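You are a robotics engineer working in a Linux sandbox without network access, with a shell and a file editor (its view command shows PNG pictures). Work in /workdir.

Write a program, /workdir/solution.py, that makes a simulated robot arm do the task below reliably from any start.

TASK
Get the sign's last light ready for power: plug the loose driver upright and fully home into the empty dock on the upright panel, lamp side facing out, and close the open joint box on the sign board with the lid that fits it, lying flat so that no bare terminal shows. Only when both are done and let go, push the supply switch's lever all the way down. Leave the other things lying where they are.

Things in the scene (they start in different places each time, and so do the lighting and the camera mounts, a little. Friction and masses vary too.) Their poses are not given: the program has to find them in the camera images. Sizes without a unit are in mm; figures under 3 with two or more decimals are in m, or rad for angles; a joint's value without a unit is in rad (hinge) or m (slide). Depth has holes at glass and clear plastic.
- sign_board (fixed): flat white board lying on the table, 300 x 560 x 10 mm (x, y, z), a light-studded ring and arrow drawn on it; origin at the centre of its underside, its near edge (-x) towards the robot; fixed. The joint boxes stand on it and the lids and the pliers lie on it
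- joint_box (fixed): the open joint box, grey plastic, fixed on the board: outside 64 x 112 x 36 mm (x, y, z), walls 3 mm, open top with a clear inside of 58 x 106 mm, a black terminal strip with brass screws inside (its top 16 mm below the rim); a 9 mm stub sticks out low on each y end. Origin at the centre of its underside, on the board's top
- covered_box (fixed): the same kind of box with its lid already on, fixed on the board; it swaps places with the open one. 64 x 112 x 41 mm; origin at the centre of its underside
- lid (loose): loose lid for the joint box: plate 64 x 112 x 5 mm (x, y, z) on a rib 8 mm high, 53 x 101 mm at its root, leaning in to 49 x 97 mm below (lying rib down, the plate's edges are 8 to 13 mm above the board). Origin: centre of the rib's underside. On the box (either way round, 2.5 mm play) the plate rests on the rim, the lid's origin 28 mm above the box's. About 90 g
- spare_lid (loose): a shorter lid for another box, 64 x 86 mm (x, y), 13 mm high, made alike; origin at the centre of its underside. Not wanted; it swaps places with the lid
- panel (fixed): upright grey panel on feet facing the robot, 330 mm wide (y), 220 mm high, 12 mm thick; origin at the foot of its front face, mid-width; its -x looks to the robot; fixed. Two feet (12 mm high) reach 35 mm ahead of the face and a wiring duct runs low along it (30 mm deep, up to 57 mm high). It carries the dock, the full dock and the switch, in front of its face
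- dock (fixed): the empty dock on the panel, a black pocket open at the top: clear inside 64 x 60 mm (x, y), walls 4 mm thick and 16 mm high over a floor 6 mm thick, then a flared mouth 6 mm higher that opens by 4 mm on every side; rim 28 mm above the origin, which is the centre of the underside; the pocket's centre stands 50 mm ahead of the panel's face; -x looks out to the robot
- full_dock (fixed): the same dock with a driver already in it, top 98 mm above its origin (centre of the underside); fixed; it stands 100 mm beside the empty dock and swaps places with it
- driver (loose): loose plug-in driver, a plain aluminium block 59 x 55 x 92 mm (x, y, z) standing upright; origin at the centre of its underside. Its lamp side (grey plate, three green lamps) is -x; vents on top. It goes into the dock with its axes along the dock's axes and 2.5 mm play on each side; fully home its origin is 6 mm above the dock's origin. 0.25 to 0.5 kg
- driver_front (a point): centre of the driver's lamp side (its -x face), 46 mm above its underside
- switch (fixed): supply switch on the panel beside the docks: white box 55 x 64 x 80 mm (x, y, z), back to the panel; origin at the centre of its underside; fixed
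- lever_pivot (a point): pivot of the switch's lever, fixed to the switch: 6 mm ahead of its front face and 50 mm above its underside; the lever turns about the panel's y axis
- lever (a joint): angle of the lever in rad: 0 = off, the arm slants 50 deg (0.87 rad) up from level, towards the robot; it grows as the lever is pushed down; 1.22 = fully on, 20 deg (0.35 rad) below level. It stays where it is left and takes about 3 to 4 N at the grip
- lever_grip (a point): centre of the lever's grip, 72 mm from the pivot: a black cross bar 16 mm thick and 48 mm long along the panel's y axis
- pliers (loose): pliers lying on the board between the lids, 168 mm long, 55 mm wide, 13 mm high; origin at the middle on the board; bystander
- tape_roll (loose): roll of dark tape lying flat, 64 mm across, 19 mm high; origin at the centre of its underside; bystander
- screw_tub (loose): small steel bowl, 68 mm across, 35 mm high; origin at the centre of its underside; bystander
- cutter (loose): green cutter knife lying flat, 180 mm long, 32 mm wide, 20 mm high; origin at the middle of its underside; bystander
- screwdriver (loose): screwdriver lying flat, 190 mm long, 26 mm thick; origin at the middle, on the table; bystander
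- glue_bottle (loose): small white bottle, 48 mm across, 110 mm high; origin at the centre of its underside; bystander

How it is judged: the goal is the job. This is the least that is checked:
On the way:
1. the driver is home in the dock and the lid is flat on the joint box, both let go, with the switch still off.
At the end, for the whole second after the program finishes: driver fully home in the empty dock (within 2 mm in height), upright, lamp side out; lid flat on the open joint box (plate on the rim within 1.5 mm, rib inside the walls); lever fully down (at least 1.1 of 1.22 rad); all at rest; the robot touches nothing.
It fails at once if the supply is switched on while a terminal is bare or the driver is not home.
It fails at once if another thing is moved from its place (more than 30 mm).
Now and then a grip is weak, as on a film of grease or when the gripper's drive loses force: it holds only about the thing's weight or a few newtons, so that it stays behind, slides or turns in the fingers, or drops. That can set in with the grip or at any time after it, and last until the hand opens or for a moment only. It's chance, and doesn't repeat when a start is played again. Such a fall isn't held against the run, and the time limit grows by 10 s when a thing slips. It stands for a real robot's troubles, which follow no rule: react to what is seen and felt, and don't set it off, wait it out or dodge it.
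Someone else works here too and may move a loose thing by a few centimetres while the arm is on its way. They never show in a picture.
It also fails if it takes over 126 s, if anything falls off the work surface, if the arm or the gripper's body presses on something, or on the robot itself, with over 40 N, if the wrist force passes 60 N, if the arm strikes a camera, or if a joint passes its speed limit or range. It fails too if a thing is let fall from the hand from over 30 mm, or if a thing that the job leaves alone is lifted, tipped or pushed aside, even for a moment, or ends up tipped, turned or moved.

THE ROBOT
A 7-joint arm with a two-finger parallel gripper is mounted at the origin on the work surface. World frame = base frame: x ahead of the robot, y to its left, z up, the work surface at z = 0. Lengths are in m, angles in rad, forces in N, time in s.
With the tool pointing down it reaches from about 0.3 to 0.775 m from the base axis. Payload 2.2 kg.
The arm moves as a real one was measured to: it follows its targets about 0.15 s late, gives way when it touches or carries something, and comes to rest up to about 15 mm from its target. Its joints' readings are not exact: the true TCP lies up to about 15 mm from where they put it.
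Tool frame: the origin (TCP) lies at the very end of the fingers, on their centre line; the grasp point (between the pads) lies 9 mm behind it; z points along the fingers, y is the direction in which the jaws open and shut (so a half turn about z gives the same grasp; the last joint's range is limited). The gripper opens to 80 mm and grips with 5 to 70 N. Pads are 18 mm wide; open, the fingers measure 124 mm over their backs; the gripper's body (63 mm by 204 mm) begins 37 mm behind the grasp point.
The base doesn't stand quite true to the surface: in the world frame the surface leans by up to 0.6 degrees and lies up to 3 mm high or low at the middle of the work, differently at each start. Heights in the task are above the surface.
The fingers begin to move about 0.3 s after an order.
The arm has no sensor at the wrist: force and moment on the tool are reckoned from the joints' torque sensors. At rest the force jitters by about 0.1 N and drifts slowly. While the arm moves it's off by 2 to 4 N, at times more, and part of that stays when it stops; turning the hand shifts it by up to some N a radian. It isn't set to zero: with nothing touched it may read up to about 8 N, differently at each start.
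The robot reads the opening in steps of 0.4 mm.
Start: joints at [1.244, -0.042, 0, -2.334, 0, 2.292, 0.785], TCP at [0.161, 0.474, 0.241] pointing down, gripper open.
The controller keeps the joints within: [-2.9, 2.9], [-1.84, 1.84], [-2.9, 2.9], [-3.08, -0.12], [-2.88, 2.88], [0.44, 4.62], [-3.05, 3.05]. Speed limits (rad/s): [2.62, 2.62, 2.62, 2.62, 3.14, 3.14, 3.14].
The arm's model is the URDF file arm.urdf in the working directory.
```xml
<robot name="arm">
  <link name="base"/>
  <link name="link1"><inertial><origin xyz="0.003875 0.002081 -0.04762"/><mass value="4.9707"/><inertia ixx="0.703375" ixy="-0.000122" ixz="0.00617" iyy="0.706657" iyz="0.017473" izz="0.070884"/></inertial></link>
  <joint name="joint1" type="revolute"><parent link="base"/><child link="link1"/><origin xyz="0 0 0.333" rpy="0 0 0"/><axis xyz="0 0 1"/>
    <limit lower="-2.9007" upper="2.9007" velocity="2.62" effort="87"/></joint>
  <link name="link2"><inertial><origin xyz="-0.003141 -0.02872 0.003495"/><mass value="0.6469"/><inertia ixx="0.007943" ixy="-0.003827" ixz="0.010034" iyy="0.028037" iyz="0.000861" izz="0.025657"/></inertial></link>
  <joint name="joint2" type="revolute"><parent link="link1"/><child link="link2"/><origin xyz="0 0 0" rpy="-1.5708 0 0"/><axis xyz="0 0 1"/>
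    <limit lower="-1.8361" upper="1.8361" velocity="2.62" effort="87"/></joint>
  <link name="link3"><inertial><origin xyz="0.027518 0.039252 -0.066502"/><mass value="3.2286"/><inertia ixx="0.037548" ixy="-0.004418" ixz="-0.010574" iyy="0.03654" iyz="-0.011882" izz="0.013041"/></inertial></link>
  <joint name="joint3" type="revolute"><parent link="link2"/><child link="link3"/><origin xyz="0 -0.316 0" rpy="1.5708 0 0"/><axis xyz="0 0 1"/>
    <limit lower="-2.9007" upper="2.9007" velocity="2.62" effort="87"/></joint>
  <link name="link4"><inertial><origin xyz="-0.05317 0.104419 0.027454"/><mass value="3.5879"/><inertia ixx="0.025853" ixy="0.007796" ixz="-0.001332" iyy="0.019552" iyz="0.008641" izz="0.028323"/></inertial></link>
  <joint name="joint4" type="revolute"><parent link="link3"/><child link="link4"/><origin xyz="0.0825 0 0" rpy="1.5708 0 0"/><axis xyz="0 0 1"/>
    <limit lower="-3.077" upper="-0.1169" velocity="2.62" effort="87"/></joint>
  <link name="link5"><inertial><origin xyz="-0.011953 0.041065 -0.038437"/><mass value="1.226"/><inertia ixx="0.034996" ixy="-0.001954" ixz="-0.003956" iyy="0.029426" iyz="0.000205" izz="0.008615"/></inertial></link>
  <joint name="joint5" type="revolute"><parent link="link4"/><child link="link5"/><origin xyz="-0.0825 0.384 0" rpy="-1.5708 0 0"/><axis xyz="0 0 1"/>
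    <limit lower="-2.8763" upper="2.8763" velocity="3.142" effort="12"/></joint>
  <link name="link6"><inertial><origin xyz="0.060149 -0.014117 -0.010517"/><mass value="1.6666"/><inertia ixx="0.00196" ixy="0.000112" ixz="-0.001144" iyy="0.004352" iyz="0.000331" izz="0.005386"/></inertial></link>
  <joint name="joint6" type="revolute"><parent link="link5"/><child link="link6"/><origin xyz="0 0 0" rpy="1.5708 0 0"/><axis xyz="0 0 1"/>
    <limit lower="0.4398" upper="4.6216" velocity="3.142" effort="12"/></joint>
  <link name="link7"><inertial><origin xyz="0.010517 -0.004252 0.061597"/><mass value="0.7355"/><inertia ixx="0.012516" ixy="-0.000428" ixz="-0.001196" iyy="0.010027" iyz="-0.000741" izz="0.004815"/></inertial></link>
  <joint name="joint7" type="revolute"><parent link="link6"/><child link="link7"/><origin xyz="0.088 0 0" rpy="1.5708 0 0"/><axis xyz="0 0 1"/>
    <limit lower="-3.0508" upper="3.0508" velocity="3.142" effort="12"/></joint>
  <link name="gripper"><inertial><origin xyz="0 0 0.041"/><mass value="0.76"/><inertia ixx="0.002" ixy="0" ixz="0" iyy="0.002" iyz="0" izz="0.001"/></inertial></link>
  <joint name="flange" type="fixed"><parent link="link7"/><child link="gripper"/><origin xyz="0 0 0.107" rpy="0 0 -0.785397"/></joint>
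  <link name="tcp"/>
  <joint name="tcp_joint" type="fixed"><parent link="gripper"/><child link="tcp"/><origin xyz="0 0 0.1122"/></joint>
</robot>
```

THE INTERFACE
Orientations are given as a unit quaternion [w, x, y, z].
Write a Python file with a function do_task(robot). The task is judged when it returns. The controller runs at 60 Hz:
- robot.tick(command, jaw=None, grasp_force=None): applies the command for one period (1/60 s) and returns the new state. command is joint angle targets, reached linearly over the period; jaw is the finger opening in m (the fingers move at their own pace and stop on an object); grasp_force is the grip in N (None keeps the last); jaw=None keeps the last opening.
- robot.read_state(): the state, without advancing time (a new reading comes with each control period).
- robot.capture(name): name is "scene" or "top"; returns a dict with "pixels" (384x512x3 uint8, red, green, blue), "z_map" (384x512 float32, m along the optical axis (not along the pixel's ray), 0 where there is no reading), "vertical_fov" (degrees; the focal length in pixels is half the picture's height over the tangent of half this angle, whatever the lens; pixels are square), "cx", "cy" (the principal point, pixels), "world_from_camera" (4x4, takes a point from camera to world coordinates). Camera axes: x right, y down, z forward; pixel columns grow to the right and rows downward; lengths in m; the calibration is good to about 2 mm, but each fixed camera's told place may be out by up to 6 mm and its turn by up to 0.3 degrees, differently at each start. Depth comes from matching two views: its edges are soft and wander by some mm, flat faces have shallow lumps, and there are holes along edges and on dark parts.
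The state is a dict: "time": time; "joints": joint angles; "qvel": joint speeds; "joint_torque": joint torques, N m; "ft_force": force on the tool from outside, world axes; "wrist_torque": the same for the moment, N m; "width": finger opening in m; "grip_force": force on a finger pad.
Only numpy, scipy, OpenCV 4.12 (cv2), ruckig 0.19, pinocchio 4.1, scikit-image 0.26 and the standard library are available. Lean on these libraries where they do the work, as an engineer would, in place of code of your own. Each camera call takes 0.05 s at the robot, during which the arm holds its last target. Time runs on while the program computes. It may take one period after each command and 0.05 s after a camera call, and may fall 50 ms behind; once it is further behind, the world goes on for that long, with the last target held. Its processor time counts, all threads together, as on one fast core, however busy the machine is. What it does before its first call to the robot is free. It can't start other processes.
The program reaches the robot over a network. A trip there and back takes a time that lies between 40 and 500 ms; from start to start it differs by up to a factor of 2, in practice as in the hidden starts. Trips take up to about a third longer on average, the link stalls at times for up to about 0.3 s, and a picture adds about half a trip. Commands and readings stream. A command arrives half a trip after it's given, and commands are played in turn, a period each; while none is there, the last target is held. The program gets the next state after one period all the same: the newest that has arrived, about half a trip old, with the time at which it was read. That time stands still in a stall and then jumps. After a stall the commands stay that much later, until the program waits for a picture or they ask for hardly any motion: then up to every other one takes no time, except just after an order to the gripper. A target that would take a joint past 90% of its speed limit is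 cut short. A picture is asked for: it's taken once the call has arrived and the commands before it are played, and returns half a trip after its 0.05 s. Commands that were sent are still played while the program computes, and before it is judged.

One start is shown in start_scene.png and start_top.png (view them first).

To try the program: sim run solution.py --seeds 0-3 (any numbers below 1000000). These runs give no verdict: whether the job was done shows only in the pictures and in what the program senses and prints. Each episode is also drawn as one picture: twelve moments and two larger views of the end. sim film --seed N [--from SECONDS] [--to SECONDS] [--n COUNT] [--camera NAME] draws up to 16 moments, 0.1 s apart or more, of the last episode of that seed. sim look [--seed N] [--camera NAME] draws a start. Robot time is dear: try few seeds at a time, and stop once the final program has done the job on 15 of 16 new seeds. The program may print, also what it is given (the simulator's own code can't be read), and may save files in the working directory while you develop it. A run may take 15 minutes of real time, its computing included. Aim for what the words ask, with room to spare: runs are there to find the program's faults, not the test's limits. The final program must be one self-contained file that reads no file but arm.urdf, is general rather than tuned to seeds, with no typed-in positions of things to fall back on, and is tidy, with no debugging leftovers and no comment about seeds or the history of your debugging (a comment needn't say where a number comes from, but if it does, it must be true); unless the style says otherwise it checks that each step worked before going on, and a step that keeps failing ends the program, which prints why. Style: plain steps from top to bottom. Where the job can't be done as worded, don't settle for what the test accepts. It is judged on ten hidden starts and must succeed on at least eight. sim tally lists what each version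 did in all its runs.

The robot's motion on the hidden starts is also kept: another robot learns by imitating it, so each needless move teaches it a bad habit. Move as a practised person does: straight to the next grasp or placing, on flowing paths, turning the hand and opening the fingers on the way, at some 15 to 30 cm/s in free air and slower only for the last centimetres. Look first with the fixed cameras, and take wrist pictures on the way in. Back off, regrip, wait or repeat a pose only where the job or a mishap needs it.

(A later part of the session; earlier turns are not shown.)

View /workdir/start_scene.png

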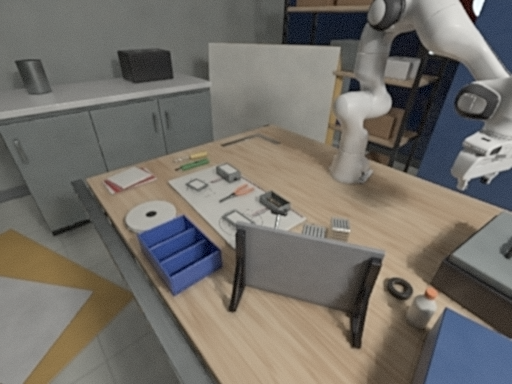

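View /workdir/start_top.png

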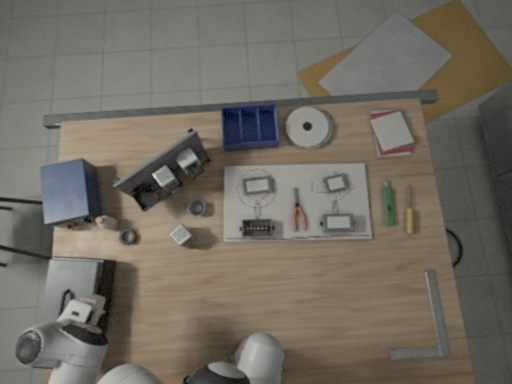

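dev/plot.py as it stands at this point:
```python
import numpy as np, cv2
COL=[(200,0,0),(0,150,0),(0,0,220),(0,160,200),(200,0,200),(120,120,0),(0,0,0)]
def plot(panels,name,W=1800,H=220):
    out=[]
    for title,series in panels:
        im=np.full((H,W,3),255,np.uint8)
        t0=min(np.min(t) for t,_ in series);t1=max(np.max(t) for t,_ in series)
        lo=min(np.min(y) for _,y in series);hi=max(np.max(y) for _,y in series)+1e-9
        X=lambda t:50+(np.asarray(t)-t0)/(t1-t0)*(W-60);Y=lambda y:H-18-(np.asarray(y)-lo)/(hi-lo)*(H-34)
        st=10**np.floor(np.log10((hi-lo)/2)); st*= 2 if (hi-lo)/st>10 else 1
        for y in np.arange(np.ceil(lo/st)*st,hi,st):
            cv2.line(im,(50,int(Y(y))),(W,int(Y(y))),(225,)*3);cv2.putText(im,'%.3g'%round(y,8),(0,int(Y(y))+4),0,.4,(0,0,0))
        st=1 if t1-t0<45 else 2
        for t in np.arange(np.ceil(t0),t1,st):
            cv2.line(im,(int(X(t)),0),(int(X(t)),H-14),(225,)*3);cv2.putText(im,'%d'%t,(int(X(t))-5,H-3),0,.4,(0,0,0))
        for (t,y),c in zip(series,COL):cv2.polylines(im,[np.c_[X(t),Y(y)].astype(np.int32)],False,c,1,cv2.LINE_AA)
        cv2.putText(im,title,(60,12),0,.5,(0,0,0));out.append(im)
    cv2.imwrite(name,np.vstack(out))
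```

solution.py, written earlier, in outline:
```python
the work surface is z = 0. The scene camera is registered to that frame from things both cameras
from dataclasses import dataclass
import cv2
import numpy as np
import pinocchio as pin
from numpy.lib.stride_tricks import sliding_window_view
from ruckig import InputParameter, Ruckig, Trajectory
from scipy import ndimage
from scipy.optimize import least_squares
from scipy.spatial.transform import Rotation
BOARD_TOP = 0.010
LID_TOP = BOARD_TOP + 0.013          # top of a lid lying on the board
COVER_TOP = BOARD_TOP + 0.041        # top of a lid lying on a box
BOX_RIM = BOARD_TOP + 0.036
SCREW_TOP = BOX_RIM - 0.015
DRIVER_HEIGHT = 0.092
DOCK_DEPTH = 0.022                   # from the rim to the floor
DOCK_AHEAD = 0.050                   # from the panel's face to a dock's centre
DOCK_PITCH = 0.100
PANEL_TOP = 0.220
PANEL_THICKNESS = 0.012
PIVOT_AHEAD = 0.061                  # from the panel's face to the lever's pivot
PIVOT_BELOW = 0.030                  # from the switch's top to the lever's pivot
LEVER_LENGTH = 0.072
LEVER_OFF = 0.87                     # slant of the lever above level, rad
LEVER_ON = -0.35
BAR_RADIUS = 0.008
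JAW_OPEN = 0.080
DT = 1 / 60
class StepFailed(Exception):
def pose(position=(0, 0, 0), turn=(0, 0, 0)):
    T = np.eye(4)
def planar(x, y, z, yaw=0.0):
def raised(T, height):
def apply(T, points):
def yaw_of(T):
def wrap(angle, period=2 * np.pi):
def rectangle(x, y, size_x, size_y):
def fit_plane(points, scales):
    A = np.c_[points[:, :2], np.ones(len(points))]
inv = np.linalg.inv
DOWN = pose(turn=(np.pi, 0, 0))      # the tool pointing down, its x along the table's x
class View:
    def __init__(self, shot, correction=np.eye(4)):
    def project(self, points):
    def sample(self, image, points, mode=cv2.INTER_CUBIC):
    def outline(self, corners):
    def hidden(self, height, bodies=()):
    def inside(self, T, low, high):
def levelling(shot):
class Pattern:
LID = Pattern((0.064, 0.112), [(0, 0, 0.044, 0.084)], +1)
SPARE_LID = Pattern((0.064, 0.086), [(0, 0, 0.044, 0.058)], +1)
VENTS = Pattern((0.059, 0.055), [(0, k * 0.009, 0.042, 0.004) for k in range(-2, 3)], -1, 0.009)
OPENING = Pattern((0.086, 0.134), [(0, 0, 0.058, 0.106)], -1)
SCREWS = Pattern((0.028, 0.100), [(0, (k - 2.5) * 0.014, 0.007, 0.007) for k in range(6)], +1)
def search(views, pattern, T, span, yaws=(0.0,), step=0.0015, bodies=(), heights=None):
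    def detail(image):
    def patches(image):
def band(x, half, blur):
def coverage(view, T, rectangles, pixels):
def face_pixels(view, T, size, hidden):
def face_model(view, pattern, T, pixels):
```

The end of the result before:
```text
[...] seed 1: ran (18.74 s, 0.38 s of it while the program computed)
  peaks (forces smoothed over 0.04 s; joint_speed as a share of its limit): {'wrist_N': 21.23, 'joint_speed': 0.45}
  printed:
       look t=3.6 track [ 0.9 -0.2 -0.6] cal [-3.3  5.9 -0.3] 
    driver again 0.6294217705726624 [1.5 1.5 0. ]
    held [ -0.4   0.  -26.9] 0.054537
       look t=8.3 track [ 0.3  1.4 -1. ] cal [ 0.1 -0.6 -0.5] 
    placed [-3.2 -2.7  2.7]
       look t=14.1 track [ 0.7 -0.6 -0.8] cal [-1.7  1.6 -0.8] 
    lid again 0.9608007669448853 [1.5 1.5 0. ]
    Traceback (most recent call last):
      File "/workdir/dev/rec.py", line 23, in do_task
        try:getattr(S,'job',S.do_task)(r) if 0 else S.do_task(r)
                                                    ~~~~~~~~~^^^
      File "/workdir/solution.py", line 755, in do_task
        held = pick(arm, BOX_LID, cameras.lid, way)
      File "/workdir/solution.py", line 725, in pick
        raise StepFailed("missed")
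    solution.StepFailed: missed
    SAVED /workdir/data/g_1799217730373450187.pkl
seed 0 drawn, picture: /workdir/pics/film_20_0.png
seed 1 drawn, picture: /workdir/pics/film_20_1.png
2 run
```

```bash
cd /workdir; cat > dev/pl.py <<'E'
import pickle,numpy as np,sys,cv2
sys.path.insert(0,'dev');sys.path.insert(0,'.');from plot import plot;from solution import *
d=pickle.load(open(f'data/r{sys.argv[1]}.pkl','rb'));L=d['log'];i=np.arange(len(L))/60
t=np.array([l[1]['time'] for l in L])
p=np.array([forward(l[1]['joints'])[:3,3] for l in L])*1000;r=np.array([forward(l[2])[:3,3] for l in L])*1000;f=np.array([l[1]['ft_force'] for l in L])
n=min(range(40),key=lambda k:np.abs(p[k:]-r[:len(r)-k]).mean());print('delay',n)
e=(p[n:]-r[:len(r)-n]).clip(-8,8)
plot([('pos',[(t,p[:,k]) for k in range(3)]),('z',[(t,p[:,2])]),('speed',[(t[1:],np.linalg.norm(np.diff(r,axis=0),axis=1)*60),(t,np.array([np.linalg.norm((jacobian(l[1]['joints'],TCP)@l[1]['qvel'])[:3]) for l in L])*1000)]),('err',[(t[n:],e[:,k]) for k in range(3)]),('f',[(t,f[:,k]) for k in range(3)]),('w',[(t,np.array([l[1]['width']*1000 for l in L])),(t,np.array([l[1]['grip_force'] for l in L])),(t,np.array([l[3]*1000 for l in L]))])],'pics/p.png')
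T=[]
for n,c,s,_ in d['shots'][2:]:
    v=View(c);u=v.project(forward(s['joints'])[:3,3])
    if n=='scene':T.append(cv2.resize(cv2.getRectSubPix(c['pixels'][...,::-1].copy(),(100,80),(int(u[0]),int(u[1]))),None,fx=6,fy=6,interpolation=cv2.INTER_CUBIC))
T+=[T[0]*0]*(-len(T)%3)
cv2.imwrite('pics/m.png',np.vstack([np.hstack(T[i:i+3]) for i in range(0,len(T),3)]))
E
python dev/pl.py 0; python - <<'E'
import pickle
d=pickle.load(open('/workdir/data/r1.pkl','rb'));print([(round(l[1]['time'],2),round(l[1]['width']*1000,1),round(l[1]['grip_force'],1)) for l in d['log'][-50:]])
E
```

View /workdir/pics/p.png

View /workdir/pics/m.png

View /workdir/pics/film_20_0.png

```text
delay 27
[(15.81, 79.8, 1.8), (15.82, 79.0, 1.5), (15.84, 77.9, 1.3), (15.85, 77.2, 1.3), (15.87, 76.1, 1.3), (15.88, 74.6, 1.4), (15.91, 72.3, 1.4), (15.93, 70.9, 1.5), (15.94, 69.0, 1.4), (15.96, 67.5, 1.4), (15.97, 66.0, 1.4), (15.98, 65.3, 1.3), (16.0, 63.4, 1.3), (16.02, 60.8, 1.3), (16.04, 59.4, 1.3), (16.06, 57.5, 1.4), (16.07, 56.0, 1.3), (16.09, 54.5, 1.3), (16.12, 51.9, 1.3), (16.13, 50.1, 1.3), (16.14, 49.3, 1.3), (16.16, 47.9, 1.3), (16.18, 46.0, 1.3), (16.19, 44.5, 1.3), (16.21, 42.7, 1.3), (16.23, 41.2, 1.3), (16.24, 39.3, 1.3), (16.26, 37.8, 1.3), (16.27, 36.7, 1.2), (16.28, 35.2, 5.4), (16.3, 33.8, 16.3), (16.32, 31.2, 16.7), (16.34, 29.7, 12.9), (16.36, 27.8, 10.8), (16.38, 26.3, 10.5), (16.39, 24.5, 9.0), (16.4, 23.7, 10.5), (16.42, 22.3, 13.5), (16.43, 20.4, 3.5), (16.47, 17.1, 43.8), (16.48, 16.3, 43.0), (16.48, 16.3, 43.0), (16.49, 14.8, 30.8), (16.51, 13.4, 26.6), (16.54, 10.4, 53.1), (16.56, 10.0, 54.0), (16.57, 10.0, 53.8), (16.59, 10.0, 53.7), (16.61, 10.0, 53.7), (16.62, 10.0, 53.7)]
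```

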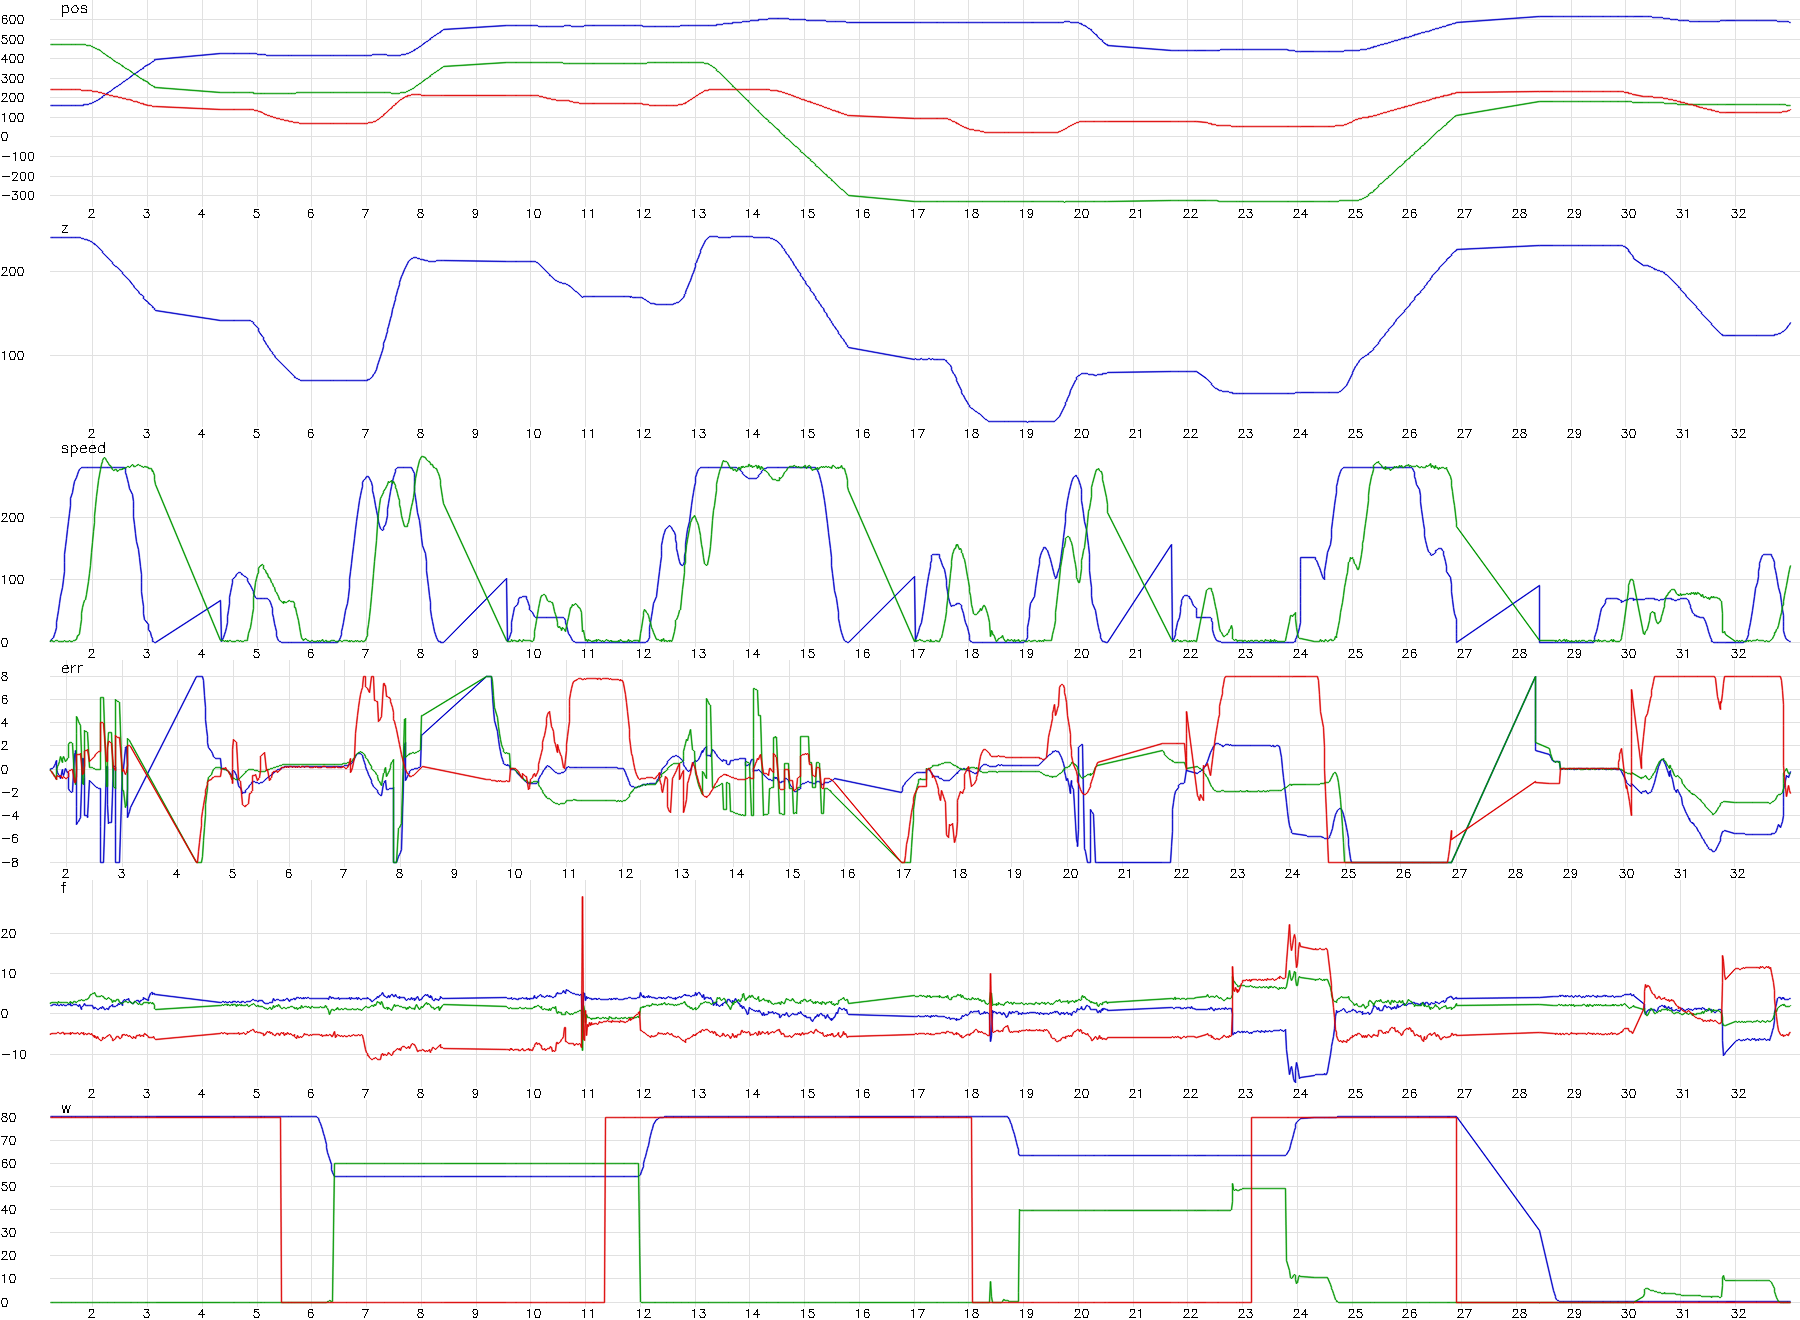

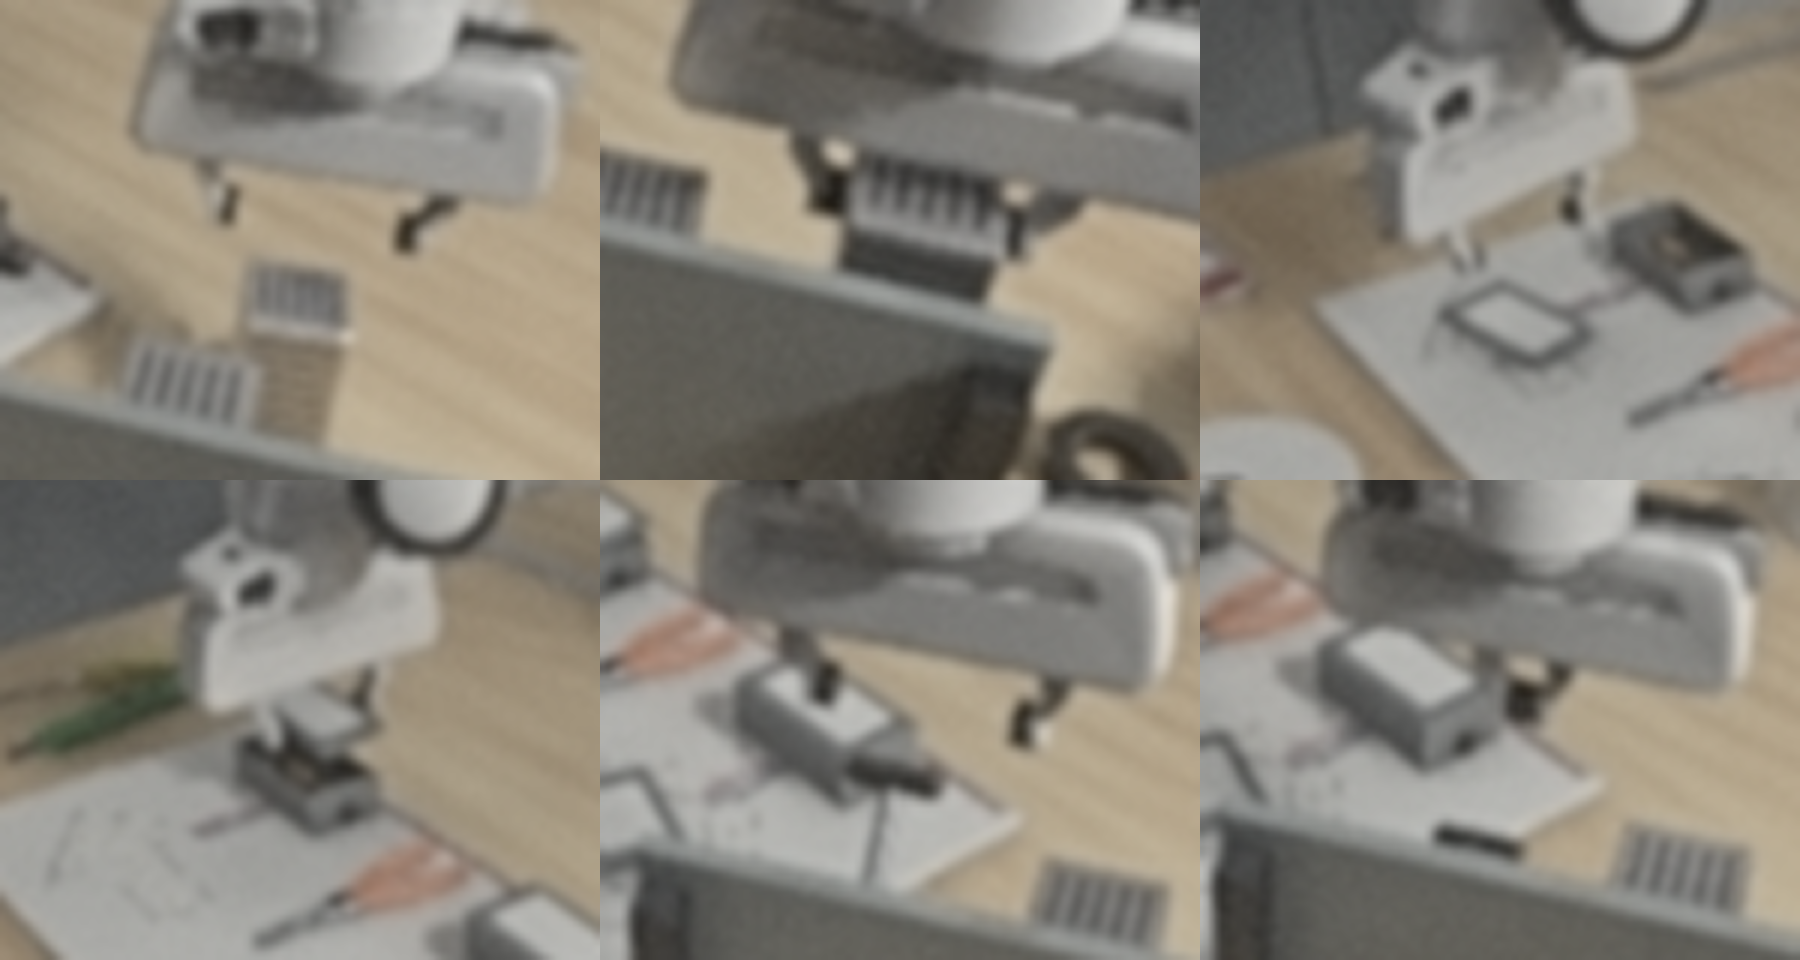

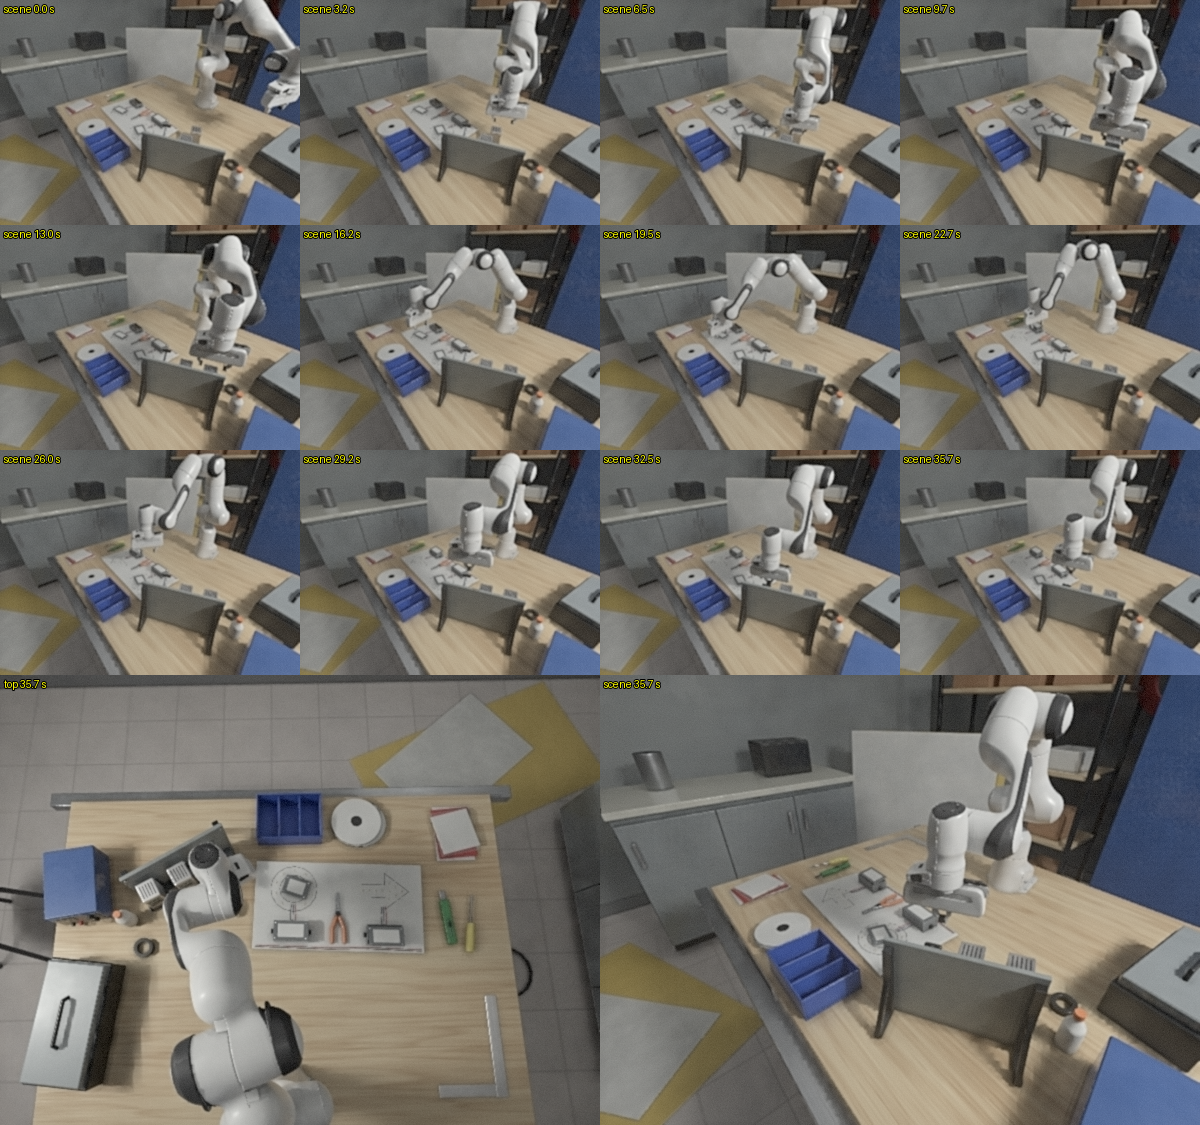

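```bash
cd /workdir; cat > dev/hand.py <<'E'
import pickle,numpy as np,sys,cv2
sys.path.insert(0,'.');from solution import *
np.set_printoptions(precision=1,suppress=True,linewidth=200)
class R:
    def __init__(s,d):s.d=d;s.st=None
    def capture(s,n):return s.d[n]
    def read_state(s):return s.d['s']
    def tick(s,*a,**k):return s.d['s']
ims=[];cl=np.zeros((700,2000,3),np.uint8)
for e in (0,1):
    d=pickle.load(open(f'data/e{e}.pkl','rb'));r=R(d['shots'][0]);c=Cameras(r);a=Arm(r,c);V=[]
    for sh in d['shots'][1:]:
        r.d=sh;a.q=sh['s']['joints'].copy();V.append(a.look())
    for k,(sh,(top,sc)) in enumerate(zip(d['shots'][1:],V)):
        a.state=sh['s'];T=a.tool();q=sh['s']['joints'].copy();q[6]=np.pi/4;T6=a.tool_at(q);o=[]
        for z0,z1 in((-.15,-.125),(-.25,-.22)):
            P=sc.inside(T6,(-.06,-.06,z0),(.06,.06,z1));cam=(inv(T6)@sc.camera)[:2,3];cam/=np.linalg.norm(cam);P=P[P[:,:2]@cam>.015]
            o.append(least_squares(lambda x:np.hypot(*(P[:,:2]-x[:2]).T)-x[2],[0,0,.044],loss='cauchy',f_scale=.002).x*1000 if len(P)>9 else 0)
        P=sc.inside(T,(-.05,-.08,-.065),(.05,.08,-.052));s=np.sign((inv(T)@sc.camera)[0,3]);P=P[P[:,0]*s>.01]
        print(e,k,*o,'face',np.median(P[:,0]).round(4)*1000)
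        P=sc.inside(T,(-.08,-.13,-.32),(.08,.13,.01));col=(255,128,0) if e else (0,255,255)
        cl[(650+P[:,2]*2000).astype(int),(200+P[:,0]*2000).astype(int)]=col;cl[(650+P[:,2]*2000).astype(int),(700+P[:,1]*2000).astype(int)]=col
        P=np.vstack([v.inside(T6,(-.08,-.13,-.32),(.08,.13,-.12)) for v in(top,sc)]);cl[(650+P[:,2]*2000).astype(int),(1200+P[:,0]*2000).astype(int)]=col;cl[(650+P[:,2]*2000).astype(int),(1700+P[:,1]*2000).astype(int)]=col
        if k in(0,1,2,5,6,8):
            u=np.round(sc.project(apply(T,np.array([0,0,-.03]))));im=cv2.resize(cv2.getRectSubPix(sc.rgb[...,::-1].astype(np.uint8),(81,61),tuple(u)),None,fx=8,fy=8,interpolation=cv2.INTER_CUBIC)
            h=a.state['width']/2
            for s in(-1,1):
                p=(sc.project(apply(T,np.array([[-.009,s*h,0],[.009,s*h,0],[.009,s*h,-.018],[-.009,s*h,-.018]])))-u+(40.5,30.5))*8;cv2.polylines(im,[p.astype(np.int32)],True,(0,0,255))
            ims.append(im)
for x in(200,700,1200,1700):cl[:,x]=(0,0,255)
cv2.imwrite('pics/p.png',cl);cv2.imwrite('pics/m.png',np.vstack([np.hstack(ims[i:i+3]) for i in range(0,12,3)]))
E
python dev/hand.py; sim film --seed 1 --from 14.5 --to 17 --n 8
```

View /workdir/pics/m.png

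View /workdir/pics/p.png

```text
0 0 [-37.7   2.6  75.5] [-3.6 -3.1 45.3] face 10.9
0 1 [-34.9  -0.3  73.6] [-0.5 -2.4 43.6] face 11.5
0 2 [-17.9   4.8  57.9] [-0.9 -2.1 42.8] face 12.8
0 3 [ 1.4 11.1 56.3] [-1.9  2.  45.2] face 20.0
0 4 [ 51.2 169.5 220.9] [-0.3 12.9 54.3] face 21.2
0 5 [22.1 25.8 77. ] [-6.1  6.  44. ] face 20.299999999999997
0 6 [ 7.1  8.6 51.9] [-3.1 -3.3 39.7] face 19.3
0 7 [-1.4 -4.4 38.1] [-2.3 -3.7 38.6] face -22.3
0 8 [-3.8 -1.  42.2] [-4.7 -2.2 41.3] face 12.6
0 9 [-3.3 -2.4 40.6] [-0.3 -2.  40.3] face 10.6
1 0 [-41.5  -2.2  81.9] [ 5.2 -3.6 39.9] face 12.4
1 1 [-31.7   0.7  73.4] [ 2.9 -2.6 43.6] face 13.5
1 2 [-26.4   8.7  68.7] [ 0.8 -2.1 43.6] face 13.5
1 3 [ 6.5  7.6 52. ] [-3.8  2.3 45.5] face 20.5
1 4 [ 24.5  93.1 141.4] [-3.5 -2.1 40.4] face 22.0
1 5 [25.8 39.1 92.2] [-4.2  4.2 44.6] face 22.3
1 6 [13.4 -0.6 44.6] [-4.   0.5 43.7] face 19.400000000000002
1 7 [-3.9 -2.4 41. ] [-2.6 -0.9 42.2] face -22.4
1 8 [-6.6 -2.8 43.4] [-1.5 -1.2 41.6] face 10.9
1 9 [-4.1 -0.3 43.8] [-2.5 -3.1 41.4] face 10.9
picture: /workdir/pics/part_1_1.png
```

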